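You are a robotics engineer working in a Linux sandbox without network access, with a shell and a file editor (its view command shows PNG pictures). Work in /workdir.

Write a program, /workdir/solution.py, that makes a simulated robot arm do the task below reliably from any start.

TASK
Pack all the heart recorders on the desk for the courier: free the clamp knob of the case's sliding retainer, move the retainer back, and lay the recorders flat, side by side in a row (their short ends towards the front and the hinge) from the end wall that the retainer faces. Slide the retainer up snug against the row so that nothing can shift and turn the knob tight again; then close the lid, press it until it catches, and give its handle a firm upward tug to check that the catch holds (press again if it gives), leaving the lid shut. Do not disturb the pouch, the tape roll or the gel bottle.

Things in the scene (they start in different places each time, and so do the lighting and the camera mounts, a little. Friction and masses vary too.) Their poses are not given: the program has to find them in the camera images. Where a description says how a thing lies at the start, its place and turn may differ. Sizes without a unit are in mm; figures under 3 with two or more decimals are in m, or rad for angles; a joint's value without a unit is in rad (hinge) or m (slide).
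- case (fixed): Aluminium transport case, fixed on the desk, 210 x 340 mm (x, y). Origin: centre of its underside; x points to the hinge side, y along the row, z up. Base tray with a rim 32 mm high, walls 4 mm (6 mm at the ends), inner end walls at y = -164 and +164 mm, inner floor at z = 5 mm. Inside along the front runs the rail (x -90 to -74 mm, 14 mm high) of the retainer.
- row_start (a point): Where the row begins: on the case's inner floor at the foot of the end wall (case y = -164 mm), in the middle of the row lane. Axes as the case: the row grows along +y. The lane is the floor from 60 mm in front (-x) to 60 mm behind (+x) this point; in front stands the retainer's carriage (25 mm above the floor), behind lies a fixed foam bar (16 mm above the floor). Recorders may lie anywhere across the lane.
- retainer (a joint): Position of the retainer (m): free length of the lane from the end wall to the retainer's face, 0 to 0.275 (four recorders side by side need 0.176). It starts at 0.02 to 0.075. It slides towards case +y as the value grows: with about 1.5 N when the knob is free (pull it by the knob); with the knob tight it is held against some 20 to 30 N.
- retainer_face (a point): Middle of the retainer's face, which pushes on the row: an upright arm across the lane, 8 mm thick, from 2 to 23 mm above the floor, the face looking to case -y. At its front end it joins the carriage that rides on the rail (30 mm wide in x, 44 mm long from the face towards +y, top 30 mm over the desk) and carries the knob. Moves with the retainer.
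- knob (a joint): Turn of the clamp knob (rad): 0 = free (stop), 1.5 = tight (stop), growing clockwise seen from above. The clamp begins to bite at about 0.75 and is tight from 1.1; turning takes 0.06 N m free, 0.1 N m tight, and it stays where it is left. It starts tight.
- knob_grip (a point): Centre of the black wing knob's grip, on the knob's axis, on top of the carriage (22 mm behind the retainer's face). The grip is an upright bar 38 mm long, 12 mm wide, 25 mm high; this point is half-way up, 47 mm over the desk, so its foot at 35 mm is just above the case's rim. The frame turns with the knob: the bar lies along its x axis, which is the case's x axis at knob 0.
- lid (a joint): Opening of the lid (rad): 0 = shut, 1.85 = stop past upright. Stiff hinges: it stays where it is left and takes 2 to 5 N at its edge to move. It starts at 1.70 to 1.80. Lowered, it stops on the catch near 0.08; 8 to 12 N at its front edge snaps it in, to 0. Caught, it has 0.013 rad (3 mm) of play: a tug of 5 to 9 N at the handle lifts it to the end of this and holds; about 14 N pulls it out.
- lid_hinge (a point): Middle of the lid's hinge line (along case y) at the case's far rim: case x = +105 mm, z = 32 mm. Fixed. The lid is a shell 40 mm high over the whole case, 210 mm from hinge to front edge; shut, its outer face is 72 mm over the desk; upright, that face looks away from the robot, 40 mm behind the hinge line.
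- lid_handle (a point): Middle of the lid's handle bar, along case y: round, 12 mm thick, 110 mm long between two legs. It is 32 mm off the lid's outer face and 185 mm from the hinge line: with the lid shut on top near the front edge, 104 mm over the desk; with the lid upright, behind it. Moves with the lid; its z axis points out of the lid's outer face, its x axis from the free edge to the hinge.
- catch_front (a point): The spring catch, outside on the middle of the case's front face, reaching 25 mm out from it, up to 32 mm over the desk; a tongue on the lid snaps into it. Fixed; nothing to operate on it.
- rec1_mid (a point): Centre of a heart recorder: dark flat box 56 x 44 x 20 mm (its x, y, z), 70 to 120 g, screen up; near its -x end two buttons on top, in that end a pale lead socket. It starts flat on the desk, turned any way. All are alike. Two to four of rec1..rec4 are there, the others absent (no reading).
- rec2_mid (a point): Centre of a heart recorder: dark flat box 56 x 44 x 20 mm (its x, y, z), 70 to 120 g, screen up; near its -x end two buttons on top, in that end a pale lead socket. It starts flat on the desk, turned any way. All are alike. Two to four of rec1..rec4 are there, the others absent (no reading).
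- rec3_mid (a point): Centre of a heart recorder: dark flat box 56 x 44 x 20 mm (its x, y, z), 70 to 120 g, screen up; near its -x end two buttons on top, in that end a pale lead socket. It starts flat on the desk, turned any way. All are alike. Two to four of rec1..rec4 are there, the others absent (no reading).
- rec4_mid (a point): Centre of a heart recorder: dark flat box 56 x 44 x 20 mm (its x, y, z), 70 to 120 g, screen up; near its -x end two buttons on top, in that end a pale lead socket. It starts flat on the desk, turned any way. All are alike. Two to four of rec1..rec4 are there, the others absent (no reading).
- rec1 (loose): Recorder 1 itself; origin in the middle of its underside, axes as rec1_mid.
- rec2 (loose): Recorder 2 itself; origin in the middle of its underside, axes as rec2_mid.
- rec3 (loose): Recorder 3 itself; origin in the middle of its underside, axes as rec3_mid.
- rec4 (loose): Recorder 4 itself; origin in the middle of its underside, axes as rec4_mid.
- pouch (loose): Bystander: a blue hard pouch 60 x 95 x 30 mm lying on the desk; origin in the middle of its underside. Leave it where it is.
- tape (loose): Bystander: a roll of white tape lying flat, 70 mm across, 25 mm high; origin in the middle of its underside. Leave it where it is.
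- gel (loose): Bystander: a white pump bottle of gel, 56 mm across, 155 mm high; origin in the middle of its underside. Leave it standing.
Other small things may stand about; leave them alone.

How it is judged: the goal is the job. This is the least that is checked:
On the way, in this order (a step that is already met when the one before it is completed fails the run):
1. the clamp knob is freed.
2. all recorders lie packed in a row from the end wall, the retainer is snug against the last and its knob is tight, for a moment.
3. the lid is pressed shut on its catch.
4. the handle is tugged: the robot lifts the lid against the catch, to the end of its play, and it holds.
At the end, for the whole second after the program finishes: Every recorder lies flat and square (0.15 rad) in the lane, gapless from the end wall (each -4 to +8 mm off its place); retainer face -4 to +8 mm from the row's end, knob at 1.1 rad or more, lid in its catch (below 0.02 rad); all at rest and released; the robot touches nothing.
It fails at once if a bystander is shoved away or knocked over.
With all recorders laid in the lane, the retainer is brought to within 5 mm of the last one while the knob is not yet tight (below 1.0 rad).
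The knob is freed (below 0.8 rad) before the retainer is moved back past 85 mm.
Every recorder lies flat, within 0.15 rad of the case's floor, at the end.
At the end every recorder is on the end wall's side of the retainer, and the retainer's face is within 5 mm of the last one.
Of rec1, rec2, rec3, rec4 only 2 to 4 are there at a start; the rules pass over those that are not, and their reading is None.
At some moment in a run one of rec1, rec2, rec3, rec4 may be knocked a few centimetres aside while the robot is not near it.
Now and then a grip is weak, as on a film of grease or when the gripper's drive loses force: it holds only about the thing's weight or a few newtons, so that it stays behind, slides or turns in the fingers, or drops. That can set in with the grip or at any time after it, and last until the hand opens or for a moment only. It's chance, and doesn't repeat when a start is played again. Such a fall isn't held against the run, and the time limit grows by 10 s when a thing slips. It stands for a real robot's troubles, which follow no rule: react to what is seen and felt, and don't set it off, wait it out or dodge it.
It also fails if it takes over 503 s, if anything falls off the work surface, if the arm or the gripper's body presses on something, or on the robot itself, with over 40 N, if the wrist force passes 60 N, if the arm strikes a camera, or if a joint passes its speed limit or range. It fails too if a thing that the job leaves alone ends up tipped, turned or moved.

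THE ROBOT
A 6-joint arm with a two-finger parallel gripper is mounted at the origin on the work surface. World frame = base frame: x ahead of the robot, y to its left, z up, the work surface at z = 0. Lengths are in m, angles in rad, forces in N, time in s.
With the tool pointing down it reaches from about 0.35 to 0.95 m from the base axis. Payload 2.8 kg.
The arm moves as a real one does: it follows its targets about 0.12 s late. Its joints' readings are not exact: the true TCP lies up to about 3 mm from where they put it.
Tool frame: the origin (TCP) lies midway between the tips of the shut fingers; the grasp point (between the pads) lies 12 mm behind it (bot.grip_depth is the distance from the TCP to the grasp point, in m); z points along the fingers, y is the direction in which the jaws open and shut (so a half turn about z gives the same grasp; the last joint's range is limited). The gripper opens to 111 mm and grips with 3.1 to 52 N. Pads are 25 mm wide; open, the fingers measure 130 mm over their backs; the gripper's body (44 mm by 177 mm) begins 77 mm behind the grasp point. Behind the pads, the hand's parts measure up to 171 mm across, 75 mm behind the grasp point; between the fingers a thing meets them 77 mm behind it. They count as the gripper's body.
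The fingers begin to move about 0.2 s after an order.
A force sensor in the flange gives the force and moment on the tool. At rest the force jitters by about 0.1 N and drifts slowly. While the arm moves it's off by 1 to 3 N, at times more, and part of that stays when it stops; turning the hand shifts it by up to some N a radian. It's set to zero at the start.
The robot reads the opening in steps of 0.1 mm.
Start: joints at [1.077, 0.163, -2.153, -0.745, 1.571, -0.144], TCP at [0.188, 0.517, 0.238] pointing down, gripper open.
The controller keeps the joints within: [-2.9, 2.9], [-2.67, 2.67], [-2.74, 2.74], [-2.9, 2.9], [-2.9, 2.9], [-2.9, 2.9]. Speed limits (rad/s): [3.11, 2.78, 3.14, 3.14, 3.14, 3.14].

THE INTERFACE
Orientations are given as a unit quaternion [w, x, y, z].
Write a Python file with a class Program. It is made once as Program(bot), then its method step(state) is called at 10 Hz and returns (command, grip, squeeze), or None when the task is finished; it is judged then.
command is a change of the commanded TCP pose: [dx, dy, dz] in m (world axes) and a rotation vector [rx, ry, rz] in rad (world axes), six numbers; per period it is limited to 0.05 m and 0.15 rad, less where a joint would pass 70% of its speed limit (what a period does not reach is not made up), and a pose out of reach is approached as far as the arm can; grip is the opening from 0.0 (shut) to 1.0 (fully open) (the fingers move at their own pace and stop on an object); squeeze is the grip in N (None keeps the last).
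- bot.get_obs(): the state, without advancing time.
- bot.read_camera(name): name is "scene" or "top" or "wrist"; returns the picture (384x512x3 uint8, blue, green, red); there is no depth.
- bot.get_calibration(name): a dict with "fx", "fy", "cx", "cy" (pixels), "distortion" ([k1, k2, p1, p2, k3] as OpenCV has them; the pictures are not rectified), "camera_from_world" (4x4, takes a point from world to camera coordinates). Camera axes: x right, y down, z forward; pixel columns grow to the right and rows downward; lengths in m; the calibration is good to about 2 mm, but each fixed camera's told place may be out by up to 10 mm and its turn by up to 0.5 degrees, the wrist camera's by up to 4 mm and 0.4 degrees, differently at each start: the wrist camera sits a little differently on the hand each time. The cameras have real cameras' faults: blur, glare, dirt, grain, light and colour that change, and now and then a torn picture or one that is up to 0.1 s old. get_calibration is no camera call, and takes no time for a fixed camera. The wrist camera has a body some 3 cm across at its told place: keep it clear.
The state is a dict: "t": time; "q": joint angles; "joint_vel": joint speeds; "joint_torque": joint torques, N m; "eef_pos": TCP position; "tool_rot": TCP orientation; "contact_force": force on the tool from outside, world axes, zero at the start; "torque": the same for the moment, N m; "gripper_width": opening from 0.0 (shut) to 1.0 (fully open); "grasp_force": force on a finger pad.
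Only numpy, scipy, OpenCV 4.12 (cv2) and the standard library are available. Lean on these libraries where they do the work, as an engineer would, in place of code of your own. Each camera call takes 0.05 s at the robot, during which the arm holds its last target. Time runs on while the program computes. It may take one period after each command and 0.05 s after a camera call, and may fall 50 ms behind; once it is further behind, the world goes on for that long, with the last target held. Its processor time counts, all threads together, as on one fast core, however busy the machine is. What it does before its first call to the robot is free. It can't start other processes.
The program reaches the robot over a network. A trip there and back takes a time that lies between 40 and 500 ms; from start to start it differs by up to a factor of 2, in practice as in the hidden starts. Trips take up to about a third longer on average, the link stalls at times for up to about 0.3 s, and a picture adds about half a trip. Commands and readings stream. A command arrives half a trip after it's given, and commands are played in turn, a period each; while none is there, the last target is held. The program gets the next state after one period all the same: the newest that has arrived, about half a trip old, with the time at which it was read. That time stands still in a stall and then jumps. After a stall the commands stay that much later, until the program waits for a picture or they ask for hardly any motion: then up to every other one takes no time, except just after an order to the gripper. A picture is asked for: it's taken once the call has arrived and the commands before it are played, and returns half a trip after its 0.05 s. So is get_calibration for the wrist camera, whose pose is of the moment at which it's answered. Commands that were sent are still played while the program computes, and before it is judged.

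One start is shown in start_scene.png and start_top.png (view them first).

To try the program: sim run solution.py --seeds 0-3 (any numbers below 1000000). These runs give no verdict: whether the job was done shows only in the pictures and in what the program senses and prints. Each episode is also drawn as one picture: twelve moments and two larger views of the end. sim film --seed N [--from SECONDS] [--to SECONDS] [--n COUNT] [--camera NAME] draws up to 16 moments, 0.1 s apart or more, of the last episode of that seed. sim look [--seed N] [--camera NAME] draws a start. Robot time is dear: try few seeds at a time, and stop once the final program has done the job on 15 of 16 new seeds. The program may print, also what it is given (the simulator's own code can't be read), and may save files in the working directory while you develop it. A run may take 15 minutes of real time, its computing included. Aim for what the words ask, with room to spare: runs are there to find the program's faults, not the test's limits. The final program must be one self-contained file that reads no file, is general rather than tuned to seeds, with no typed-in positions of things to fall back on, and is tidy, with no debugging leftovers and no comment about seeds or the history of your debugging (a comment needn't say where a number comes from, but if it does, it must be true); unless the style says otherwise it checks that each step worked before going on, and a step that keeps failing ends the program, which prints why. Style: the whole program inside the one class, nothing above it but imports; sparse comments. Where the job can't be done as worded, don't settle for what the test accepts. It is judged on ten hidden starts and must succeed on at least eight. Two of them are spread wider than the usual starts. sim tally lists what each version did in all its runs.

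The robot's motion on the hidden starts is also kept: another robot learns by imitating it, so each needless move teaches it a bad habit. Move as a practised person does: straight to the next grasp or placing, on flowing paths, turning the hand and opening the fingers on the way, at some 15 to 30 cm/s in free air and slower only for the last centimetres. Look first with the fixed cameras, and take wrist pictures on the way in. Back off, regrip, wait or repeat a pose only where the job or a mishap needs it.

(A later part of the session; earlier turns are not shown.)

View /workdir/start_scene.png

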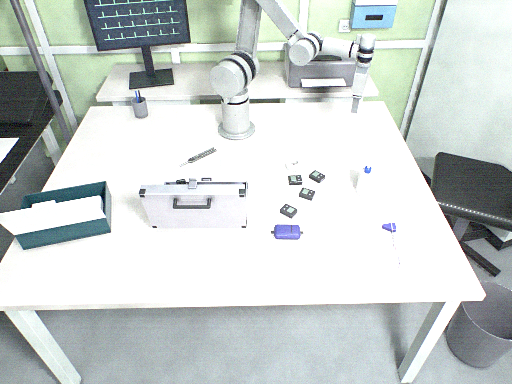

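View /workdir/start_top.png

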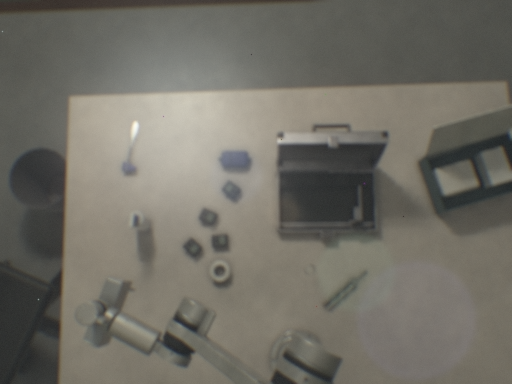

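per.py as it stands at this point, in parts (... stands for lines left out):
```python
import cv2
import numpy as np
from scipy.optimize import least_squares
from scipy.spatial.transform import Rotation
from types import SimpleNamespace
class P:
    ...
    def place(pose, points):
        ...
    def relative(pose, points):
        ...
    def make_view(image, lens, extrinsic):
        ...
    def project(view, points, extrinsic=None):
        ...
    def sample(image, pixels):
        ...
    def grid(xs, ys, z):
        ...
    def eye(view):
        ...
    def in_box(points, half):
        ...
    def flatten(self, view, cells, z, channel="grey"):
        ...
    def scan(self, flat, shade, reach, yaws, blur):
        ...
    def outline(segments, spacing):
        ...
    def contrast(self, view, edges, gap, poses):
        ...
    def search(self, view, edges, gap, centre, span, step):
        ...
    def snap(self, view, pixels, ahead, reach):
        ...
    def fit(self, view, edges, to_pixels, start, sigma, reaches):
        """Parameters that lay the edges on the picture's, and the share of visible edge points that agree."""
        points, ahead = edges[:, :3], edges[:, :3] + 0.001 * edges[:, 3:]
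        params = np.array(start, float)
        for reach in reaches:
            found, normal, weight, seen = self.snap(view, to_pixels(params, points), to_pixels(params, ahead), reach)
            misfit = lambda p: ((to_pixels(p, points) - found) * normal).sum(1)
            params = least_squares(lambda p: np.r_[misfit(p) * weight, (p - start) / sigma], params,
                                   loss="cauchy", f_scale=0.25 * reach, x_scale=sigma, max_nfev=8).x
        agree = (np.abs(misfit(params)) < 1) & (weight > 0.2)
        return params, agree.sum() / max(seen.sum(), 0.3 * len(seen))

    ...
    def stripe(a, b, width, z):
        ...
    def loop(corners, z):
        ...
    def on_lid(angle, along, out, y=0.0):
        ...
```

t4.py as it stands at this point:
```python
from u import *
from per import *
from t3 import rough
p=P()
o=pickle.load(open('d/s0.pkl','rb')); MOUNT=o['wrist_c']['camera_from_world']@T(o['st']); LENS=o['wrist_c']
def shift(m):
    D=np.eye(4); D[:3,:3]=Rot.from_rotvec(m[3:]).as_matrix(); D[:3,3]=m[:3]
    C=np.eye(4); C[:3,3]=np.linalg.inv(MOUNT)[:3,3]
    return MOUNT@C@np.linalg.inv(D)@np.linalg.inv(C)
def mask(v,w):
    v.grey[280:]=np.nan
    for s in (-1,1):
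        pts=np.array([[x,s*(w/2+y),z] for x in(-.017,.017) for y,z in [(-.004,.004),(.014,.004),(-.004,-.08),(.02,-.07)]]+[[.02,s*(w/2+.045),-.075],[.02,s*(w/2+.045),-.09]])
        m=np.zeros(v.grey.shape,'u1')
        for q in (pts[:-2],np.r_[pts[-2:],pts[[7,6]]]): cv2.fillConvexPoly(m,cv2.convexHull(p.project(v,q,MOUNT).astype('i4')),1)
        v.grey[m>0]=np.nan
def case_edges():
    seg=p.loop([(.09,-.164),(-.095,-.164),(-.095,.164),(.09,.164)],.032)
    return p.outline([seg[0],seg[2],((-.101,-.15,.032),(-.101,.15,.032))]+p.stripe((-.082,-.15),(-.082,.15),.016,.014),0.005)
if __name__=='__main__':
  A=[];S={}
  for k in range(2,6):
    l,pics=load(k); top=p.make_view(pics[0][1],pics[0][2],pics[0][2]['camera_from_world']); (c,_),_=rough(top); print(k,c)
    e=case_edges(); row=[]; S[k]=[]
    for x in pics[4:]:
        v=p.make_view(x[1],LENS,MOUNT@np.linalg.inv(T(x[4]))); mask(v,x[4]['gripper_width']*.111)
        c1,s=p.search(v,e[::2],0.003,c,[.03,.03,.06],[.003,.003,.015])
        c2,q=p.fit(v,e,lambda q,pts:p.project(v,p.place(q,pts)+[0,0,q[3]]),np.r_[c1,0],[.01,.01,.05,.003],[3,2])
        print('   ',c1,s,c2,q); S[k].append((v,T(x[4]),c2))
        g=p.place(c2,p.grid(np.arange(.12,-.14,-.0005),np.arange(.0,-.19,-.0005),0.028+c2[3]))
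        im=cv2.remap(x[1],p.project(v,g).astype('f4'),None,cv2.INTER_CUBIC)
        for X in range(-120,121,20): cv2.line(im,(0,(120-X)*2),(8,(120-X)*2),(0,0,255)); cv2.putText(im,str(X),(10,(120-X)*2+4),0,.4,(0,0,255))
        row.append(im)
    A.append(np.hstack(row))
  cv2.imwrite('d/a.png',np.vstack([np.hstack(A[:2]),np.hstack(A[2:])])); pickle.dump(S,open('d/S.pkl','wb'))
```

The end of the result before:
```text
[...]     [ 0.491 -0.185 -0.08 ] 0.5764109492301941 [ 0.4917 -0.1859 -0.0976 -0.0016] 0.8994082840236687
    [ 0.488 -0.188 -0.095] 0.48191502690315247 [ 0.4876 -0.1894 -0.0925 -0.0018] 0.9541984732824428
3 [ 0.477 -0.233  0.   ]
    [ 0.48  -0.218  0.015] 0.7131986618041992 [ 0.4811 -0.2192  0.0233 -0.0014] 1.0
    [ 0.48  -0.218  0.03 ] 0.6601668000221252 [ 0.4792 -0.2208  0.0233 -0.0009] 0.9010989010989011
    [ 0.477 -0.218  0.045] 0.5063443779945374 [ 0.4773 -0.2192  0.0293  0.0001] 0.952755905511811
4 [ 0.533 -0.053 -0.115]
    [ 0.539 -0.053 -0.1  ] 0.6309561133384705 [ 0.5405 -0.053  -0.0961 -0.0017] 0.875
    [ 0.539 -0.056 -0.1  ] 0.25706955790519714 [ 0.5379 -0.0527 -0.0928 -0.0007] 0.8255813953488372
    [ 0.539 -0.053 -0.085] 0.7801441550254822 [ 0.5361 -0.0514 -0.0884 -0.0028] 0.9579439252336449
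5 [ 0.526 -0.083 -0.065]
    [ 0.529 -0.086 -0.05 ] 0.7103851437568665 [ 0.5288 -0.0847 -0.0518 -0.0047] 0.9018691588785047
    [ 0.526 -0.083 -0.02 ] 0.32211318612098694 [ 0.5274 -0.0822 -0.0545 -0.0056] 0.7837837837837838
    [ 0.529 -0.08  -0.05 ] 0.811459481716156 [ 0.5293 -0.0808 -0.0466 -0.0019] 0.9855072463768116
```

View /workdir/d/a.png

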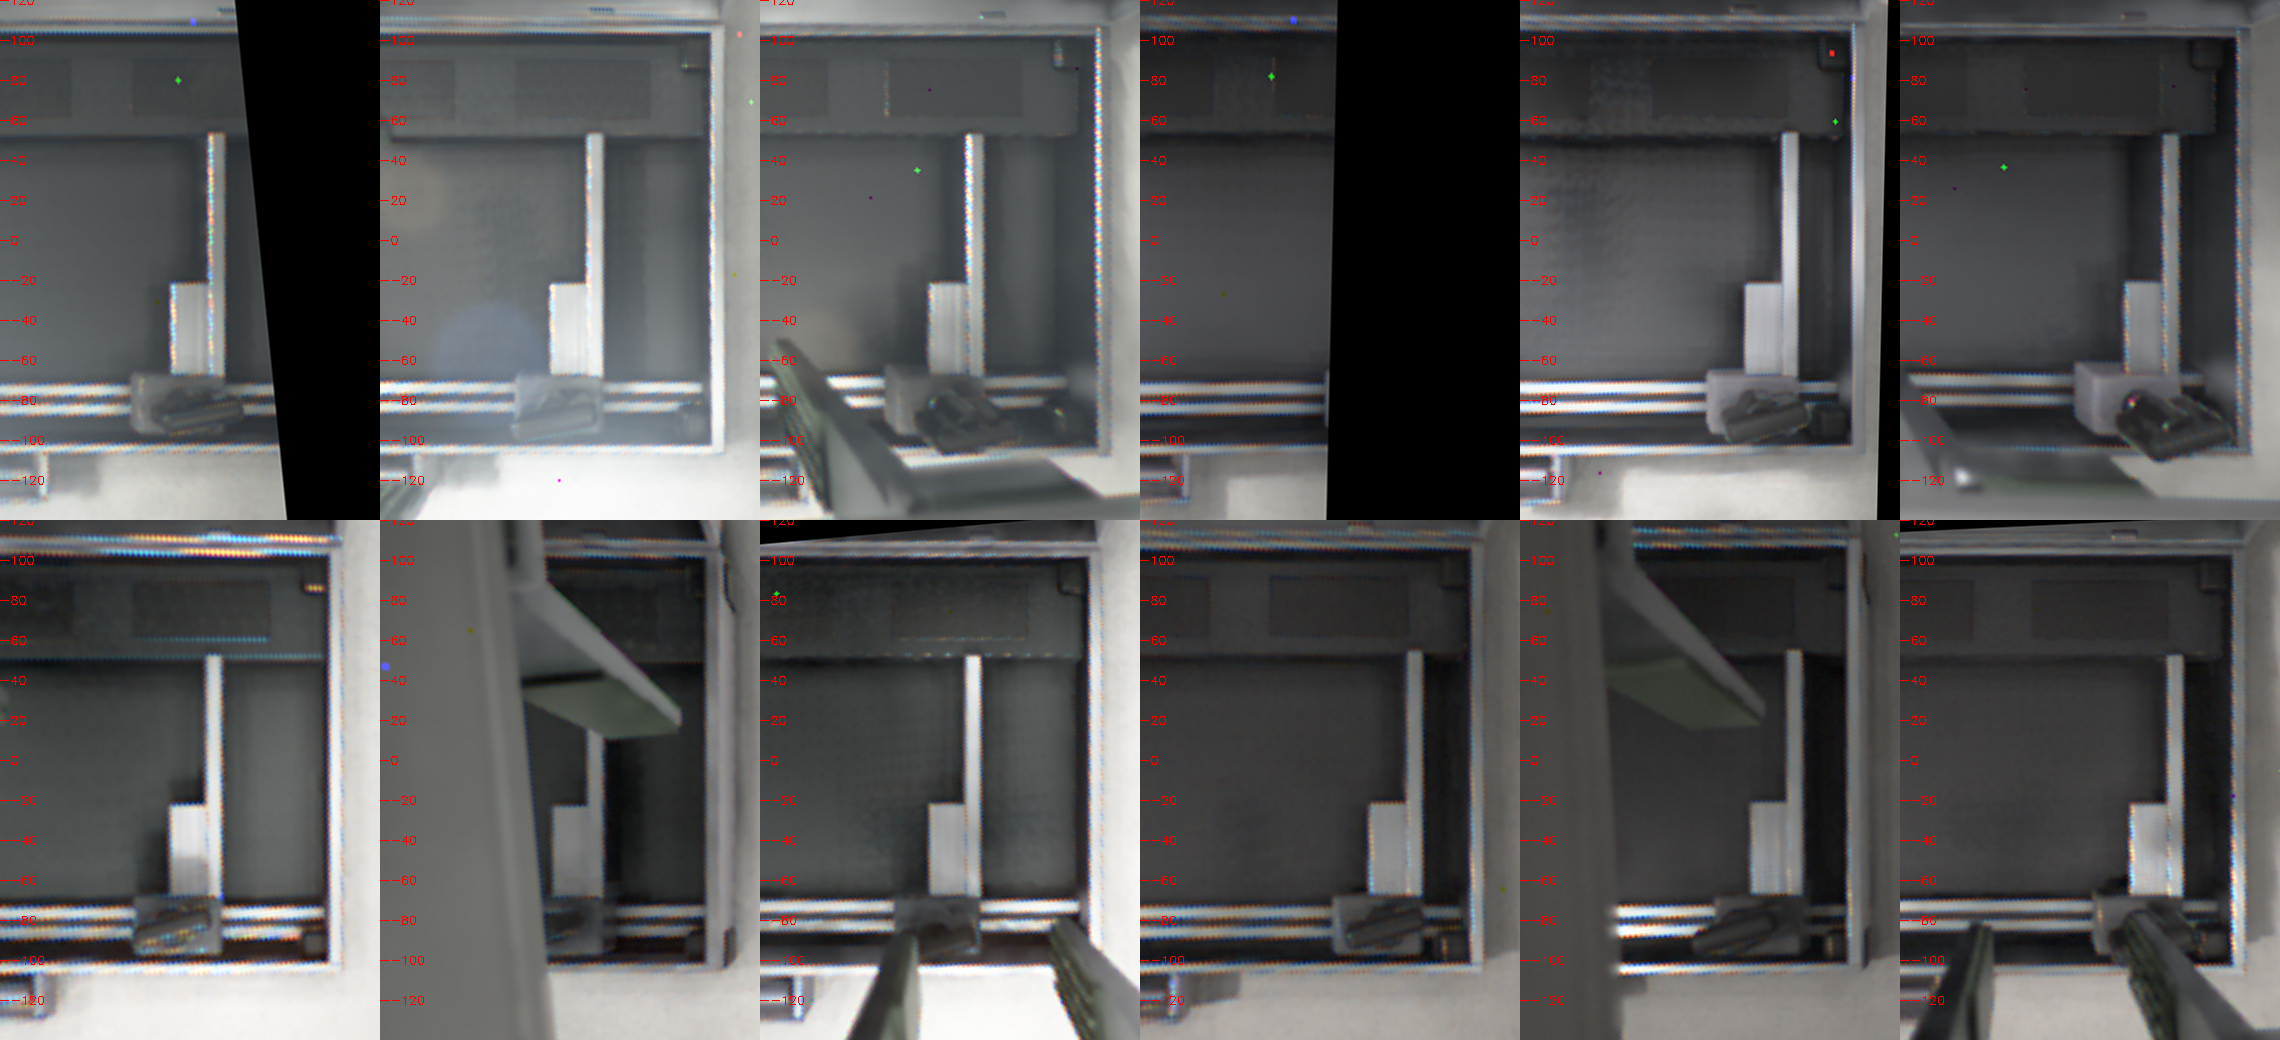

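```bash
cd /workdir; cat > t5.py <<'E'
from t4 import *
S=pickle.load(open('d/S.pkl','rb'))
def fingers(g,w=.111):
    h=w/2+g[0]; seg=[]
    for s in (-1,1):
        L=[((.007,s*h,g[1]),(-.007,s*h,g[1])),((-g[2],s*h,-.005),(-g[3],s*h,-.033)),((g[5],s*(h+.009),-.06),(g[4],s*(h+.009),-.008))]
        seg+=[l if s<0 else l[::-1] for l in L]
    return seg+[((g[6],-.03,-.089),(g[6],.03,-.089))]
g0=np.array([0,0,.0125,.0125,.0105,.0125,.0135])
def fe(g):
    return np.array([np.r_[np.array(a)+(np.array(b)-a)*t,(np.array(b)-a)/np.linalg.norm(np.array(b)-a)] for a,b in fingers(g) for t in np.linspace(.05,.95,10)])
F={}
for k in range(30):
    o=pickle.load(open('d/s%d.pkl'%k,'rb')); F[k]=p.make_view(o['wrist'][0],LENS,MOUNT)
sig=np.r_[[.002]*3,[.004]*3]
M={}
for k in F:
    M[k],q=p.fit(F[k],fe(g0),lambda m,pts:p.project(F[k],pts,shift(m)),np.zeros(6),sig,[7,3]); print(k,M[k],q)
ce=case_edges()
def unpack(x): return x[:7],x[7:13],x[13:193].reshape(30,6),x[193:].reshape(4,4)
x=np.r_[g0,np.zeros(6),np.ravel([M[k] for k in F]),np.ravel([np.r_[S[k][2][2][:3],0] for k in S])]
from types import SimpleNamespace as NS
def lens(l): return NS(lens=dict(fx=LENS['fx']*(1+l[0]),fy=LENS['fy']*(1+l[1]),cx=LENS['cx']+l[2],cy=LENS['cy']+l[3],distortion=[l[4]]))
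def pix(x,d):
    g,l,m,c=unpack(x); v=lens(l); E=fe(g); out=[]
    sh=[shift(a) for a in m]
    for k in F: out.append(p.project(v,E[:,:3]+d*E[:,3:],sh[k]))
    for i,k in enumerate(S):
        for _,Tt,_ in S[k]: out.append(p.project(v,p.place(c[i],ce[:,:3]+d*ce[:,3:])+[0,0,c[i][3]],sh[k]@np.linalg.inv(Tt)))
    return out
views=[F[k] for k in F]+[s[0] for k in S for s in S[k]]
for free in (1e-3,1):
  for reach in (4,2):
    sn=[p.snap(v,a,b,reach) for v,a,b in zip(views,pix(x,0),pix(x,.001))]
    f,n,w=[np.concatenate([s[i] for s in sn]) for i in range(3)]
    def res(x):
        g,l,m,c=unpack(x)
        return np.r_[((np.concatenate(pix(x,0))-f)*n).sum(1)*w,(m/sig).ravel()*.7,l/np.array([.01,.01,2,2,.02,1])/free,c[:,3]/.002,(g-g0)/.003]
    r=least_squares(res,x,loss='soft_l1',f_scale=.5,x_scale='jac',max_nfev=8); x=r.x
  g,l,m,c=unpack(x); print('cost',r.cost,'g',g,'l',l,'mean',m.mean(0),'sd',m.std(0)); print(m[2:6]); print(c)
  rr=res(x)[:len(w)]; print(rr[:2100].std(),rr[2100:].std(),rr[:2100].reshape(30,7,10).mean((0,2)))
  for i,k in enumerate(S):
    for v,Tt,c2 in S[k]:
        vv=NS(grey=v.grey,lens=lens(l).lens,extrinsic=shift(m[k])@np.linalg.inv(Tt))
        print(k,p.fit(vv,ce,lambda q,pts:p.project(vv,p.place(q,pts)+[0,0,q[3]]),c[i],[.01,.01,.05,.003],[3,2]))
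im=cv2.resize(pickle.load(open('d/s7.pkl','rb'))['wrist'][0][200:300,130:400],None,fx=6,fy=6,interpolation=cv2.INTER_CUBIC)
for u in pix(x,0)[7]: cv2.circle(im,tuple(((u-[130,200]+.5)*6).astype(int).tolist()),2,(0,0,255),-1)
cv2.imwrite('d/a.png',im)
E
python3 t5.py
```

View /workdir/d/a.png

```text
0 [-0.0037 -0.0023 -0.0014 -0.0017  0.0449  0.0035] 0.9
1 [-0.0051 -0.0001 -0.0016 -0.0091  0.049   0.0001] 0.9142857142857143
2 [-0.0013 -0.0018 -0.0032  0.0009  0.0304 -0.0012] 0.8714285714285714
3 [-0.0032 -0.0013 -0.0021  0.0019  0.0228 -0.0011] 0.6714285714285714
4 [-0.0007 -0.0011 -0.0015 -0.     -0.0001  0.0025] 0.7857142857142857
5 [-0.0023 -0.0015 -0.      0.0037 -0.0013 -0.0009] 0.9857142857142858
6 [-0.0059 -0.0017  0.001  -0.0008  0.0422  0.0121] 0.8857142857142857
7 [-0.0071 -0.0004 -0.0017 -0.0012  0.0539  0.0009] 0.9
8 [-0.0052 -0.0004 -0.0009 -0.0026  0.0418  0.0016] 0.8285714285714286
9 [-0.0055 -0.0029 -0.0009 -0.0005  0.0409 -0.    ] 0.7285714285714285
10 [-0.0046 -0.0002 -0.004  -0.0091  0.0482  0.    ] 0.8857142857142857
11 [-0.0035 -0.0025 -0.0036  0.0001  0.0473  0.0005] 0.8571428571428571
12 [-0.0077 -0.001   0.0002 -0.0013  0.0475  0.0012] 0.8571428571428571
13 [-0.0052 -0.0034  0.0003 -0.0006  0.0383  0.0004] 0.8142857142857143
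14 [-0.004  -0.0022 -0.0014 -0.001   0.0417  0.0013] 0.8857142857142857
15 [-0.0023  0.0022 -0.002   0.0009  0.0146 -0.0025] 0.7142857142857143
16 [-0.0043 -0.0006 -0.0004  0.0004  0.0488 -0.0008] 0.8857142857142857
17 [ 0.0002 -0.0004  0.0053  0.001  -0.0192  0.0008] 0.7714285714285715
18 [-0.0028 -0.0017  0.0002 -0.0003  0.0384  0.0006] 0.8571428571428571
19 [-0.0043  0.0008 -0.0023 -0.0006  0.0392 -0.0012] 0.8142857142857143
20 [-0.0075 -0.0014 -0.0009 -0.0013  0.0545  0.002 ] 0.8714285714285714
21 [-0.0079 -0.0015 -0.0012  0.0007  0.0484 -0.0011] 0.8285714285714286
22 [-0.005  -0.002  -0.0036 -0.0015  0.0461  0.002 ] 0.9
23 [-0.0053 -0.0017  0.0009 -0.0001  0.0458  0.0001] 0.9
24 [-0.0016  0.0017  0.001  -0.0012 -0.0096  0.0009] 0.9428571428571428
25 [-0.0042 -0.0018 -0.0012 -0.0179  0.0402  0.0006] 0.8428571428571429
26 [-0.003  -0.0006 -0.0014 -0.0018  0.0432  0.001 ] 0.8714285714285714
27 [ 0.0013 -0.0034  0.0009  0.0018 -0.0099 -0.0001] 0.9571428571428572
28 [-0.0015  0.0006 -0.0005  0.0017 -0.0003 -0.0027] 0.8571428571428571
29 [-0.0037 -0.0014 -0.0003 -0.0011  0.0433  0.0055] 0.8714285714285714
cost 610.2560123975718 g [ 0.     -0.0005  0.0119  0.0127  0.0104  0.0117  0.0136] l [-0.      0.     -0.0003  0.     -0.      0.    ] mean [-0.0039 -0.0011 -0.0009 -0.0019  0.0318  0.0008] sd [0.0022 0.0013 0.0017 0.0039 0.0213 0.0028]
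[[-0.001  -0.0017 -0.002  -0.0049  0.0193 -0.0003]
 [-0.0032 -0.0008 -0.0015 -0.002   0.0206  0.0039]
 [-0.0004 -0.0005 -0.0025 -0.0054  0.0014  0.0029]
 [-0.002  -0.0006 -0.0006 -0.0022  0.0015  0.004 ]]
[[ 0.4912 -0.1898 -0.0882 -0.0001]
 [ 0.4805 -0.2194  0.0159  0.0008]
 [ 0.5368 -0.0522 -0.0891 -0.0011]
 [ 0.5287 -0.0816 -0.0508 -0.0006]]
0.6446030032948398 0.6180921083797788 [-0.0837 -0.4002 -0.2485  0.2087  0.4158  0.2891  0.0185]
2 (array([ 0.493 , -0.1922, -0.1017, -0.0002]), np.float64(0.896551724137931))
2 (array([ 0.4922, -0.1902, -0.1019, -0.0009]), np.float64(0.8757396449704142))
2 (array([ 0.4924, -0.1893, -0.0942, -0.    ]), np.float64(0.9541984732824428))
3 (array([ 0.4808, -0.2234,  0.0148,  0.0003]), np.float64(1.0))
3 (array([ 0.4799, -0.2237,  0.0129,  0.0001]), np.float64(0.8833333333333333))
3 (array([ 0.4801, -0.2187,  0.0226,  0.001 ]), np.float64(0.875968992248062))
4 (array([ 0.5394, -0.0534, -0.0986, -0.0013]), np.float64(0.8808290155440415))
4 (array([ 0.5374, -0.0521, -0.0962, -0.001 ]), np.float64(0.8045977011494253))
4 (array([ 0.5361, -0.052 , -0.0926, -0.0019]), np.float64(0.9490740740740741))
5 (array([ 0.529 , -0.0835, -0.0557, -0.0044]), np.float64(0.897196261682243))
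5 (array([ 0.5282, -0.0809, -0.0585, -0.0053]), np.float64(0.7678571428571429))
5 (array([ 0.5279, -0.0809, -0.0508, -0.0016]), np.float64(0.9855072463768116))
cost 354.21391200303475 g [-0.0003 -0.0024  0.011   0.0117  0.011   0.0124  0.0141] l [-0.0057 -0.0024 -0.8736  0.2799 -0.0051 -0.    ] mean [-0.0028 -0.0014 -0.0006  0.      0.0242  0.0012] sd [0.0021 0.0014 0.0018 0.0045 0.0189 0.004 ]
[[ 0.0024 -0.0025 -0.0029 -0.0062  0.0045  0.0046]
 [-0.0011 -0.0006 -0.0013 -0.0043  0.0061  0.0095]
 [-0.0002 -0.0022 -0.0014 -0.0133  0.0003  0.0131]
 [-0.0018 -0.0029  0.0007 -0.0097 -0.0028  0.0071]]
[[ 0.4922 -0.1901 -0.1016  0.0032]
 [ 0.4788 -0.2213  0.0141  0.0036]
 [ 0.5379 -0.0538 -0.1047 -0.0015]
 [ 0.528  -0.0818 -0.0559 -0.0014]]
0.5459567411251687 0.2771473733800808 [-0.0745 -0.3559 -0.3854  0.1415  0.3585  0.3471  0.0245]
2 (array([ 0.4919, -0.191 , -0.1034,  0.0022]), np.float64(0.9014778325123153))
2 (array([ 0.4918, -0.1901, -0.1026,  0.0019]), np.float64(0.8994082840236687))
2 (array([ 0.4925, -0.1901, -0.0983,  0.0037]), np.float64(0.9541984732824428))
3 (array([ 0.4783, -0.2211,  0.0125,  0.0011]), np.float64(1.0))
3 (array([ 0.4781, -0.2221,  0.0138,  0.0015]), np.float64(0.9016393442622951))
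3 (array([ 0.4788, -0.2207,  0.0161,  0.0041]), np.float64(0.9448818897637795))
4 (array([ 0.5381, -0.0545, -0.1083, -0.002 ]), np.float64(0.8756476683937824))
4 (array([ 0.5384, -0.0532, -0.1084, -0.0015]), np.float64(0.8068181818181818))
4 (array([ 0.5377, -0.0536, -0.1045, -0.0019]), np.float64(0.9537037037037037))
5 (array([ 0.5276, -0.0831, -0.0576, -0.0055]), np.float64(0.9023255813953488))
5 (array([ 0.5279, -0.0806, -0.0624, -0.0061]), np.float64(0.7678571428571429))
5 (array([ 0.5279, -0.0818, -0.0551, -0.0015]), np.float64(0.9903381642512077))
```

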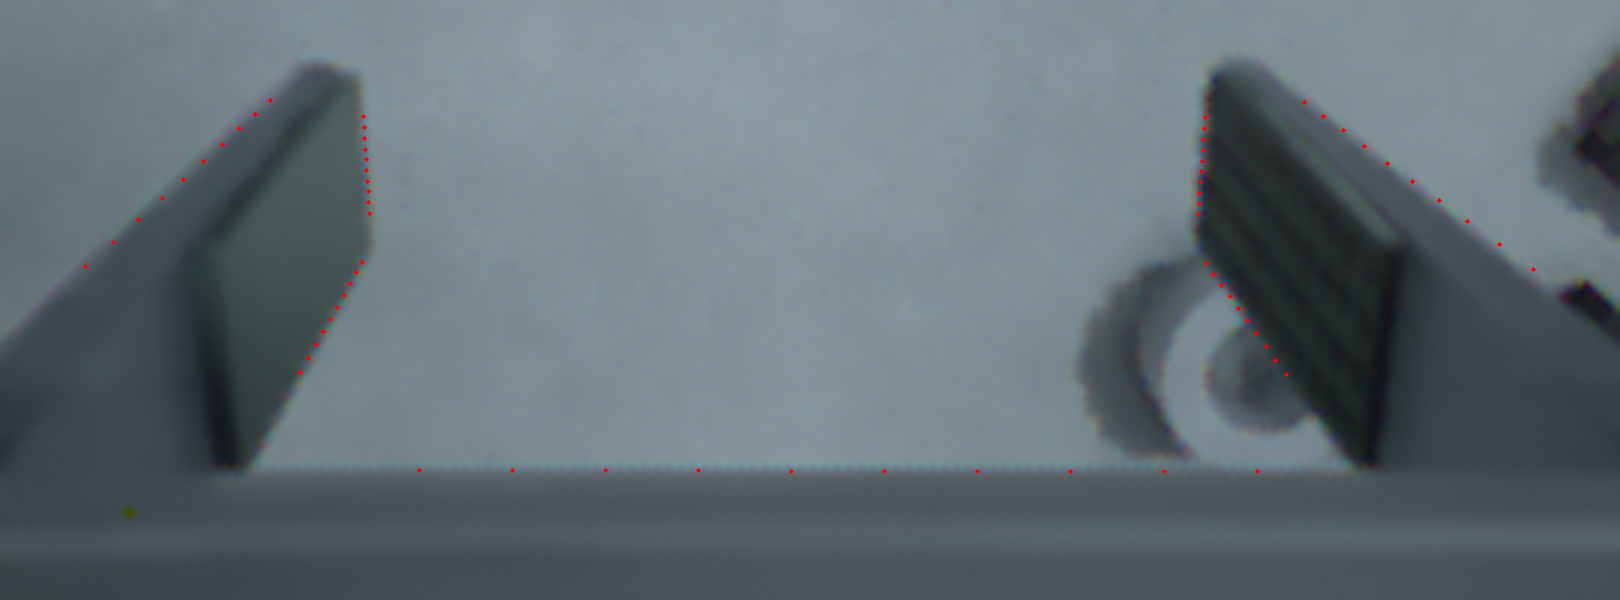

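```bash
cd /workdir; python3 - <<'E'
s=open('per.py').read()
a=s.index("            params = least_squares"); b=s.index("        agree =")
s=s[:a]+'''            soft = 0.35 * reach
            cost = lambda p: np.r_[np.tanh(misfit(p) / soft) * soft * weight, 0.7 * (p - start) / sigma]
            params = least_squares(cost, params, x_scale=sigma, max_nfev=10).x
'''+s[b:]
open('per.py','w').write(s)
E
sed -i 's/.0125,.0135\])/.0125,.0165])/; s/g0=np.array(\[0,0,.0125,.0125/g0=np.array([0,-.001,.0115,.012/' t5.py; sed -i 's/v.grey\[280:\]/v.grey[272:]/' t4.py; python3 t4.py >/dev/null; python3 t5.py
```

```text
0 [ 0.002  -0.0021  0.0009 -0.0008  0.0044  0.0037] 0.9857142857142858
1 [ 0.0012  0.0014  0.0003 -0.0015  0.0053  0.001 ] 0.9714285714285714
2 [ 0.0026 -0.0013 -0.0008  0.005   0.0049 -0.0036] 1.0
3 [-0.0006 -0.001   0.0011  0.0017  0.0063 -0.0004] 1.0
4 [-0.0015 -0.0012 -0.0036 -0.0003  0.0068  0.0029] 1.0
5 [-0.0033 -0.0016 -0.0024  0.0042  0.0064 -0.0033] 0.9
6 [-0.0002 -0.0021  0.0028 -0.0005  0.0036  0.0048] 0.8857142857142857
7 [-0.0004 -0.      0.0002  0.0011  0.0068  0.0002] 1.0
8 [ 0.0007  0.0004  0.0006  0.003   0.0034 -0.0016] 0.8571428571428571
9 [ 0.0002 -0.0022  0.0012  0.0028  0.0015  0.0008] 0.8428571428571429
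10 [ 0.0018  0.0013 -0.0021 -0.0013  0.0053  0.0008] 0.9571428571428572
11 [ 0.0028 -0.0018 -0.0017  0.0041  0.0054  0.0002] 0.9
12 [-0.0015 -0.0006  0.0021  0.0016  0.0046 -0.0004] 0.9571428571428572
13 [-0.     -0.0026  0.0017  0.0045  0.0035 -0.0013] 0.8714285714285714
14 [ 0.0018 -0.0017  0.0006  0.002   0.0025  0.0003] 0.9428571428571428
15 [-0.0011  0.0023  0.0017 -0.0002  0.0075 -0.0019] 1.0
16 [ 0.0019 -0.0003  0.0017  0.0025  0.0052 -0.0015] 0.9428571428571428
17 [-0.0027 -0.0005  0.0027 -0.0004  0.0012  0.003 ] 0.8428571428571429
18 [ 0.0025 -0.0013  0.0024  0.0023  0.0022  0.0001] 0.8857142857142857
19 [ 0.0011  0.0011 -0.0001  0.0023  0.0024 -0.0027] 0.9428571428571428
20 [-0.0008 -0.001   0.0009  0.0012  0.0077  0.001 ] 0.9857142857142858
21 [-0.0013 -0.0011  0.0004  0.0031  0.0036 -0.0018] 1.0
22 [ 0.0012 -0.0014 -0.0016  0.0018  0.004   0.0009] 1.0
23 [ 0.0007 -0.0011  0.0027  0.0039  0.0052 -0.0014] 0.9571428571428572
24 [-0.0035  0.0016 -0.0018 -0.0016  0.0056  0.0003] 0.9285714285714286
25 [ 0.0018  0.0012  0.0002 -0.0014  0.003   0.0015] 0.8857142857142857
26 [ 0.0028 -0.0002  0.0005  0.0008  0.0054 -0.0004] 0.9
27 [-0.0005 -0.003  -0.0018  0.0046  0.0048 -0.0005] 0.9857142857142858
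28 [-0.0018  0.0007 -0.002   0.0027  0.003  -0.0035] 0.9857142857142858
29 [ 0.0021 -0.0013  0.0017  0.0002  0.0037  0.0034] 0.9857142857142858
cost 266.8797221078148 g [-0.0058 -0.0182  0.0033  0.0033  0.0151  0.0178  0.017 ] l [-0.  0.  0.  0. -0.  0.] mean [ 0.0012 -0.      0.0004  0.0004 -0.0002  0.0012] sd [0.0018 0.0012 0.0018 0.0045 0.0036 0.0044]
[[ 0.0046 -0.0009 -0.0001  0.0093 -0.013  -0.0128]
 [ 0.0003 -0.001   0.0011 -0.0102  0.0033  0.0084]
 [-0.0004 -0.0008 -0.0041 -0.0117  0.0045  0.0129]
 [-0.0016 -0.0016 -0.0034 -0.0089  0.0002  0.0065]]
[[ 0.4875 -0.1861 -0.0845 -0.0019]
 [ 0.4787 -0.2213  0.016   0.0002]
 [ 0.5379 -0.054  -0.1039 -0.0009]
 [ 0.5282 -0.0824 -0.056   0.0008]]
0.40338969833587957 0.3602602196543543 [ 0.0608 -0.3064 -0.2695  0.0239  0.3452  0.2385 -0.0008]
2 (array([ 0.4871, -0.184 , -0.0818, -0.002 ]), np.float64(0.43137254901960786))
2 (array([ 0.4829, -0.186 , -0.0826, -0.0017]), np.float64(0.48344370860927155))
2 (array([ 0.4884, -0.1857, -0.0777, -0.0021]), np.float64(0.9172932330827067))
3 (array([ 0.4782, -0.2209,  0.0139, -0.0023]), np.float64(1.0))
3 (array([ 0.4781, -0.222 ,  0.0155, -0.0016]), np.float64(0.8983050847457628))
3 (array([ 0.4784, -0.2211,  0.017 ,  0.0004]), np.float64(0.952755905511811))
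4 (array([ 0.5386, -0.0552, -0.1089, -0.0011]), np.float64(0.9239130434782609))
4 (array([ 0.5385, -0.0533, -0.1083, -0.0005]), np.float64(0.875))
4 (array([ 0.5376, -0.0538, -0.1046, -0.0013]), np.float64(0.9534883720930233))
5 (array([ 0.528 , -0.0835, -0.0579, -0.0016]), np.float64(0.9320388349514563))
5 (array([ 0.5281, -0.0813, -0.0619, -0.0017]), np.float64(0.8269230769230769))
5 (array([ 0.528 , -0.0821, -0.055 ,  0.0004]), np.float64(0.9903381642512077))
cost 353.38026670080546 g [-0.005  -0.0165 -0.003   0.0058  0.0151  0.018   0.0178] l [-0.001   0.0055 -0.5128 -0.0216 -0.0035  0.    ] mean [ 0.0018 -0.0007  0.0004  0.0005 -0.0002 -0.0024] sd [0.0016 0.0019 0.0017 0.0036 0.0023 0.0135]
[[ 0.0027 -0.0083  0.0004  0.0008 -0.0075 -0.0718]
 [ 0.0013 -0.0003  0.0011 -0.0053  0.0001  0.0113]
 [ 0.0007 -0.0015 -0.0041 -0.0127  0.0004  0.0126]
 [-0.0009 -0.0025 -0.0028 -0.009  -0.0024  0.0046]]
[[ 0.4919 -0.1845 -0.023  -0.0012]
 [ 0.4788 -0.2209  0.0135  0.0004]
 [ 0.5381 -0.0539 -0.1052 -0.0001]
 [ 0.5281 -0.0817 -0.0547  0.0008]]
0.6477999184103758 0.2573096315393206 [ 0.1308 -0.1658 -0.0504  0.2025  0.1199  0.1089  0.0069]
2 (array([ 0.4916, -0.1843, -0.0245, -0.0012]), np.float64(0.43564356435643564))
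2 (array([ 0.4919, -0.1847, -0.0245, -0.002 ]), np.float64(0.8895705521472392))
2 (array([ 0.492 , -0.1844, -0.0209, -0.0013]), np.float64(0.9541984732824428))
3 (array([ 0.4783, -0.221 ,  0.0116, -0.0019]), np.float64(1.0))
3 (array([ 0.4782, -0.2217,  0.0128, -0.0016]), np.float64(0.8971428571428571))
3 (array([ 0.4788, -0.2208,  0.0152,  0.0007]), np.float64(0.952755905511811))
4 (array([ 0.5382, -0.0544, -0.1083, -0.0007]), np.float64(0.9184782608695652))
4 (array([ 0.5382, -0.0535, -0.1076,  0.    ]), np.float64(0.8607594936708861))
4 (array([ 0.5379, -0.0538, -0.1039, -0.0004]), np.float64(0.9537037037037037))
5 (array([ 0.5279, -0.0824, -0.0557, -0.0018]), np.float64(0.9365853658536586))
5 (array([ 0.5279, -0.0811, -0.0599, -0.002 ]), np.float64(0.8365384615384616))
5 (array([ 0.5282, -0.0817, -0.0525,  0.0008]), np.float64(0.9855072463768116))
```

```bash
cd /workdir; sed -n '1,/^sig=/p' t5.py > t6.py; cat >> t6.py <<'E'
g0[6]=.0169
M={k:p.fit(F[k],fe(g0),lambda m,pts:p.project(F[k],pts,shift(m)),np.zeros(6),np.r_[[.002]*3,[.003]*3],[6,3,2])[0] for k in F}
m=np.array(list(M.values())); print(m.mean(0),m.std(0),np.linalg.norm(m[:,:3],axis=1).round(4))
ce=case_edges()
for k in S:
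    for v,Tt,c2 in S[k]:
        v.extrinsic=shift(M[k])@np.linalg.inv(Tt)
        print(k,*p.fit(v,ce,lambda q,pts:p.project(v,p.place(q,pts)+[0,0,q[3]]),np.r_[c2[:3],0],[.01,.01,.05,.002],[5,3,2]),c2)
E
python3 t6.py
```

```text
[ 0.0007 -0.0008  0.0006  0.0005  0.0015  0.0001] [0.0018 0.0015 0.0017 0.0011 0.001  0.0014] [0.0035 0.0023 0.0037 0.0019 0.0036 0.0039 0.0038 0.0007 0.0016 0.003  0.0031 0.0042 0.0027 0.0037 0.003  0.0033 0.0032 0.0039 0.0043 0.0018 0.0018 0.0018 0.0025 0.0036 0.0037 0.0025 0.0035 0.0036
 0.0022 0.0036]
2 [ 0.4956 -0.1902 -0.0964 -0.0007] 0.9104477611940298 [ 0.4931 -0.1861 -0.0979 -0.0015]
2 [ 0.4938 -0.1897 -0.0963 -0.001 ] 0.8957055214723927 [ 0.4917 -0.1859 -0.0976 -0.0017]
2 [ 0.4915 -0.1871 -0.09   -0.0015] 0.9541984732824428 [ 0.4875 -0.1894 -0.0925 -0.0018]
3 [ 0.4829 -0.2204  0.0234 -0.0016] 1.0 [ 0.4811 -0.2192  0.0233 -0.0014]
3 [ 0.4807 -0.2212  0.0233 -0.0019] 0.903954802259887 [ 0.4791 -0.221   0.0232 -0.0013]
3 [ 0.4779 -0.2178  0.0289 -0.0017] 0.9523809523809523 [ 0.4773 -0.2192  0.0289  0.0001]
4 [ 0.5416 -0.0532 -0.0981 -0.0001] 0.9239130434782609 [ 0.5405 -0.0529 -0.096  -0.0017]
4 [ 0.5391 -0.0517 -0.0939  0.    ] 0.8734177215189873 [ 0.5378 -0.0526 -0.0924 -0.0011]
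4 [ 0.5359 -0.0497 -0.0903 -0.0002] 0.9534883720930233 [ 0.536  -0.0508 -0.0884 -0.0033]
5 [ 0.5302 -0.108  -0.0488 -0.001 ] 0.8796296296296297 [ 0.5277 -0.1099 -0.0509 -0.0029]
5 [ 0.5296 -0.0804 -0.0518 -0.0015] 0.8349514563106796 [ 0.5277 -0.0827 -0.0543 -0.0033]
5 [ 0.5272 -0.0781 -0.0432  0.0006] 0.9807692307692307 [ 0.5293 -0.0808 -0.0466 -0.0019]
```

```bash
cd /workdir; cat t6.py | sed '/^for k in S/,$d' > t7.py; cat >> t7.py <<'E'
from types import SimpleNamespace as NS
obs=[]
for i,k in enumerate(S):
    for j,(v,Tt,c2) in enumerate(S[k]):
        v.extrinsic=shift(M[k])@np.linalg.inv(Tt)
        f=lambda q,pts:p.project(v,p.place(q,pts)+[0,0,q[3]])
        q,_=p.fit(v,ce,f,np.r_[S[k][1][2][:3],0],[.01,.01,.05,.002],[5,3,2])
        a,n,w,_=p.snap(v,f(q,ce[:,:3]),f(q,ce[:,:3]+.001*ce[:,3:]),2); w=w*(abs(((f(q,ce[:,:3])-a)*n).sum(1))<1)
        obs.append((i,k,Tt,a,n,w))
def lens(l): return NS(lens=dict(fx=LENS['fx']*(1+l[0]),fy=LENS['fy']*(1+l[1]),cx=LENS['cx'],cy=LENS['cy'],distortion=[l[2]]))
def rot(r): D=np.eye(4); D[:3,:3]=Rot.from_rotvec(r).as_matrix(); return D
for name,use,per in [('none',[],0),('yaw',[2],0),('tool',[0,1,2],0),('world',[2,3,4],0),('lens',[5,6,7],0),('tool+world',[0,1,2,3,4],0),('tool+lens',[0,1,2,5,6,7],0),('all',range(10),0),('per',[0,1,2],1)]:
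    sg=np.full(10,1e-7); sg[list(use)]=.02
    def res(x):
        c=x[40:].reshape(4,4); out=[]
        for i,k,Tt,a,n,w in obs:
            s=x[:40].reshape(4,10)[i*per]*sg
            T2=Tt@rot(s[:3]); T2[:3,:3]=rot([s[3],s[4],0])[:3,:3]@T2[:3,:3]; T2[:3,3]+=T2[:3,:3]@[s[8],s[9],0]
            out.append(((p.project(lens(s[5:8]),p.place(c[i],ce[:,:3])+[0,0,c[i][3]],shift(M[k])@np.linalg.inv(T2))-a)*n).sum(1)*w)
        return np.r_[np.concatenate(out),x[:40],c[:,3]/.002]
    r=least_squares(res,np.r_[np.zeros(40),np.ravel([np.r_[S[k][1][2][:3],0] for k in S])],x_scale='jac')
    print(name,round(r.cost,1),r.x[:10+30*per].reshape(-1,10)*sg,r.x[43::4])
E
python3 t7.py
```

```text
[ 0.0007 -0.0008  0.0006  0.0005  0.0015  0.0001] [0.0018 0.0015 0.0017 0.0011 0.001  0.0014] [0.0035 0.0023 0.0037 0.0019 0.0036 0.0039 0.0038 0.0007 0.0016 0.003  0.0031 0.0042 0.0027 0.0037 0.003  0.0033 0.0032 0.0039 0.0043 0.0018 0.0018 0.0018 0.0025 0.0036 0.0037 0.0025 0.0035 0.0036
 0.0022 0.0036]
none 1573.0 [[-0.  0.  0. -0.  0. -0.  0. -0.  0.  0.]] [-0.0006  0.0031  0.0022  0.0025]
yaw 1233.3 [[-0.     0.     0.021 -0.     0.    -0.     0.    -0.     0.     0.   ]] [-0.0009  0.0029  0.002   0.0024]
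tool 493.6 [[-0.0152  0.0068  0.0086  0.      0.      0.     -0.      0.      0.      0.    ]] [-0.0003  0.0038 -0.0012  0.0001]
world 1123.8 [[-0.      0.      0.0083  0.0004  0.0239 -0.      0.     -0.      0.      0.    ]] [-0.0018  0.0025  0.0002  0.0005]
lens 1120.3 [[-0.     -0.      0.     -0.      0.     -0.0365 -0.0131  0.0172  0.      0.    ]] [0.0044 0.0068 0.0058 0.0069]
tool+world 275.3 [[-0.02    0.0056  0.0083  0.0195  0.0022  0.     -0.      0.     -0.      0.    ]] [-0.0013  0.0022  0.0004  0.0008]
tool+lens 467.5 [[-0.0151  0.0051  0.0094  0.      0.     -0.011  -0.01    0.0089  0.      0.    ]] [ 0.0011  0.0048 -0.0009  0.0007]
all 162.5 [[-0.0067  0.0047  0.0181  0.0139 -0.0012  0.0077  0.0042  0.0093  0.0006  0.0025]] [-0.0047 -0.0015 -0.002  -0.0015]
per 281.9 [[-0.0164  0.0033  0.0047  0.      0.      0.     -0.      0.      0.      0.    ]
 [-0.0049  0.0088  0.0112  0.      0.      0.     -0.      0.      0.      0.    ]
 [-0.0226  0.0099  0.0094  0.      0.     -0.      0.     -0.      0.      0.    ]
 [-0.0209  0.0021  0.0066  0.      0.     -0.      0.     -0.      0.      0.    ]] [-0.0002  0.0031 -0.0028 -0.0015]
```

```bash
cd /workdir; cp per.py ex2.py; cat >> ex2.py <<'E'

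import pickle,os
class Program(P):
    def __init__(self,bot):
        self.bot=bot; self.job=self.run(); self.cmd=None; self.opening=.111; self.squeeze=15; self.log=[]; self.pics=[]; self.tag=''
    @staticmethod
    def attitude(pose): return Rotation.from_euler("ZX",[pose[3],np.pi+pose[4]])
    def hand(self):
        st=self.bot.get_obs(); M=np.eye(4); M[:3,:3]=Rotation.from_quat(np.roll(st['tool_rot'],-1)).as_matrix(); M[:3,3]=st['eef_pos']; return M
    def step(self,st):
        self.state=st
        if self.cmd is None:
            R=self.hand(); self.cmd=np.r_[st['eef_pos'],np.arctan2(R[1,0],R[0,0]),0]
        self.log.append((st,self.cmd.copy(),self.tag))
        t=next(self.job,None)
        if t is None:
            pickle.dump((self.log,self.pics,self.case),open('/workdir/d/x_%d.pkl'%os.getpid(),'wb')); print('ID',os.getpid()); return None
        d=np.r_[t[:3]-self.cmd[:3],(self.attitude(t)*self.attitude(self.cmd).inv()).as_rotvec()]; self.cmd=np.array(t)
        return d,self.opening/.111,self.squeeze
    def move(s,p,T):
        a=s.cmd.copy(); n=int(T*10)
        for i in range(1,n+1):
            u=i/n; yield a+(np.array(p)-a)*(3*u*u-2*u**3)
    def wait(s,n):
        for i in range(n): yield s.cmd.copy()
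    def at(s,x,y,z,yaw,tilt=0): return np.r_[s.place(s.case,[x,y,z]),s.case[2]+yaw,tilt]
    def look(s):
        im=s.bot.read_camera('wrist'); H=s.hand(); v=s.make_view(im,s.lens,s.mount@np.linalg.inv(H)); v.grey[272:]=np.nan
        s.pics.append((im,s.lens,v.extrinsic,s.bot.get_obs())); return v
    def run(p):
        c=p.bot.get_calibration('top'); top=p.make_view(p.bot.read_camera('top'),c,c['camera_from_world'])
        lx,_,lz=p.on_lid(1.75,.21,0); hx,_,hz=p.on_lid(1.75,.185,.072)
        seg=p.loop([(.1,-.164),(-.101,-.164),(-.101,.164),(.1,.164)],.032)
        seg=[seg[0],seg[2]]+[((-.074,-.08,.014),(-.074,.15,.014)),((lx,.15,lz),(lx,-.15,lz))]
        e=p.outline(seg+p.stripe((hx,-.05),(hx,.05),-.012,hz),0.02)
        c,s=p.search(top,e,0.012,[0.55,-0.05,0],[0.2,0.42,0.4],[0.01,0.015,0.08])
        ce=p.outline(seg[:2]+p.stripe((-.082,-.08),(-.082,.15),.016,.014)+[((-.101,-.15,.032),(-.101,.15,.032))],0.005)
        p.case,_=p.search(top,ce,0.005,c,[0.018,0.018,0.09],[0.003,0.003,0.015])
        p.lens=p.bot.get_calibration('wrist'); p.mount=m0=p.lens['camera_from_world']@p.hand()
        v=p.make_view(p.bot.read_camera('wrist'),p.lens,m0)
        seg=[]; h=.0555
        for s in (-1,1):
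            L=[((.007,s*h,-.001),(-.007,s*h,-.001)),((-.0115,s*h,-.005),(-.012,s*h,-.033)),((.0125,s*(h+.009),-.06),(.0105,s*(h+.009),-.008))]
            seg+=[l if s<0 else l[::-1] for l in L]
        seg+=[((.0169,-.03,-.089),(.0169,.03,-.089))]
        def sh(m): M=m0.copy(); M[:3,3]+=m; return M
        m,q=p.fit(v,p.outline(seg,.002),lambda m,pts:p.project(v,pts,sh(m)),np.zeros(3),[.002]*3,[6,3,2]); p.mount=sh(m); print(m,q)
        p.opening=.036
        yield from p.move(p.at(-.082,.0,.2,-.9),2.8)
        yield from p.move(p.at(-.082,-.095,.1,-1.3),1.2); yield from p.wait(2)
        v=p.look()
        c1,s=p.search(v,ce[::2],0.003,p.case,[.03,.03,.06],[.003,.003,.015])
        c2,q=p.fit(v,ce,lambda q,pts:p.project(v,p.place(q,pts)+[0,0,q[3]]),np.r_[c1,0],[.01,.01,.05,.002],[4,2]); print(p.case,c2,q); p.case=c2[:3]
        arm=p.outline(p.stripe((-.02,-.16),(.05,-.16),.008,.028)+[((-.065,-.164,.028),(-.02,-.164,.028))],.004)
        rs=np.arange(.01,.09,.001); sc=p.contrast(v,arm,.002,np.c_[p.place(p.case,np.c_[0*rs,rs]),0*rs+p.case[2]])
        r,q=p.fit(v,arm,lambda r,pts:p.project(v,p.place(p.case,pts+[0,r[0],c2[3]])),[rs[sc.argmax()]],[.005],[3,2]); print(r,q); y=-.142+r[0]
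        yield from p.move(p.at(-.082,y,.07,-1.3),.6); yield from p.move(p.at(-.082,y,.04,-1.3),.8); yield from p.wait(6)
        p.tag='close'; p.opening=0; yield from p.wait(12)
        for dx in (.001,0,-.001,0):
            p.tag='dx%g'%dx; yield from p.move(p.at(-.082+dx,y,.04,-1.3),.1); yield from p.wait(9)
        p.tag='turn'; yield from p.move(p.at(-.082,y,.04,-.2),1.5); yield from p.wait(8)
        p.tag='slide'; yield from p.move(p.at(-.082,y+.1,.04,-.2),1.5); yield from p.wait(8)
        p.tag='open'; p.opening=.034; yield from p.wait(5)
        yield from p.move(p.at(-.082,y+.1,.1,-.2),.8); yield from p.wait(2); v=p.look()
        yield from p.move(p.at(-.05,0,.31,-1.57),2); p.opening=.029
        hx,_,hz=p.on_lid(1.75,.185,.072)
        yield from p.move(p.at(hx,0,.285,-1.57),1.8); yield from p.wait(2); v=p.look()
        bar=lambda a:p.outline(p.stripe((0,-.045),(0,.045),-.012,0),.004)
        an=np.arange(1.6,1.9,.004); sc=[p.contrast(v,bar(a)+np.r_[p.on_lid(a,.185,.072),0,0,0],.003,p.case[None])[0] for a in an]
        a=an[np.argmax(sc)]; print('lid',a,max(sc))
        def H(a,back=0,dz=0):
            t=-0.2*min(a/1.75,1); x,_,z=p.on_lid(a,.185,.072); d=.012-back
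            return p.at(x+d*np.sin(t),0,z-d*np.cos(t)+dz,-np.pi/2,t)
        print(p.attitude(H(a)).as_matrix()[:,2])
        if p.attitude(H(a)).as_matrix()[0,2]>0: return
        yield from p.move(H(a,.065),.8); yield from p.move(H(a),1.2); yield from p.wait(6)
        p.tag='hclose'; p.opening=0; yield from p.wait(12); p.tag='arc'
        for u in np.linspace(0,1,40): yield H(a+(0.1-a)*(3*u*u-2*u**3))
        yield from p.wait(8); p.squeeze=30; p.tag='press'; f0=p.state['contact_force'][2]; a=.1
        while a>-.06 and p.state['contact_force'][2]<22:
            a-=.002; yield H(a)
        yield from p.wait(6); p.tag='tug'
        while a<.06 and p.state['contact_force'][2]>-16:
            a+=.001; yield H(a)
        yield from p.wait(6); p.opening=.04; p.tag='rel'; yield from p.wait(10)
        yield from p.move(p.cmd+[0,0,.06,0,0],.8); yield from p.wait(2); p.look()
E
python3 -c "
from scipy.spatial.transform import Rotation as R; import numpy as np
print(R.from_euler('ZX',[-np.pi/2,np.pi-.2]).as_matrix()[:,2])"; sim run ex2.py --seeds 4
```

```text
[-1.98669331e-01 -1.38777878e-17 -9.80066578e-01]
seed 4: ran (48.82 s, 0.23 s of it while the program computed)
  peaks (forces smoothed over 0.04 s; joint_speed as a share of its limit): {'wrist_N': 51.79, 'joint_speed': 0.35}
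  printed:
    [ 0.00139165 -0.00139913  0.00324459] 1.0
    [ 0.533 -0.053 -0.115] [ 0.53854123 -0.05171289 -0.09582301 -0.00081115] 0.8207547169811321
    [0.05346356] 1.0
    lid 1.7800000000000002 0.9996736645698547
    [-0.19775793  0.01900797 -0.98006658]
    ID 10950
seed 4 drawn, picture: /workdir/pics/film_31_4.png
1 run
```

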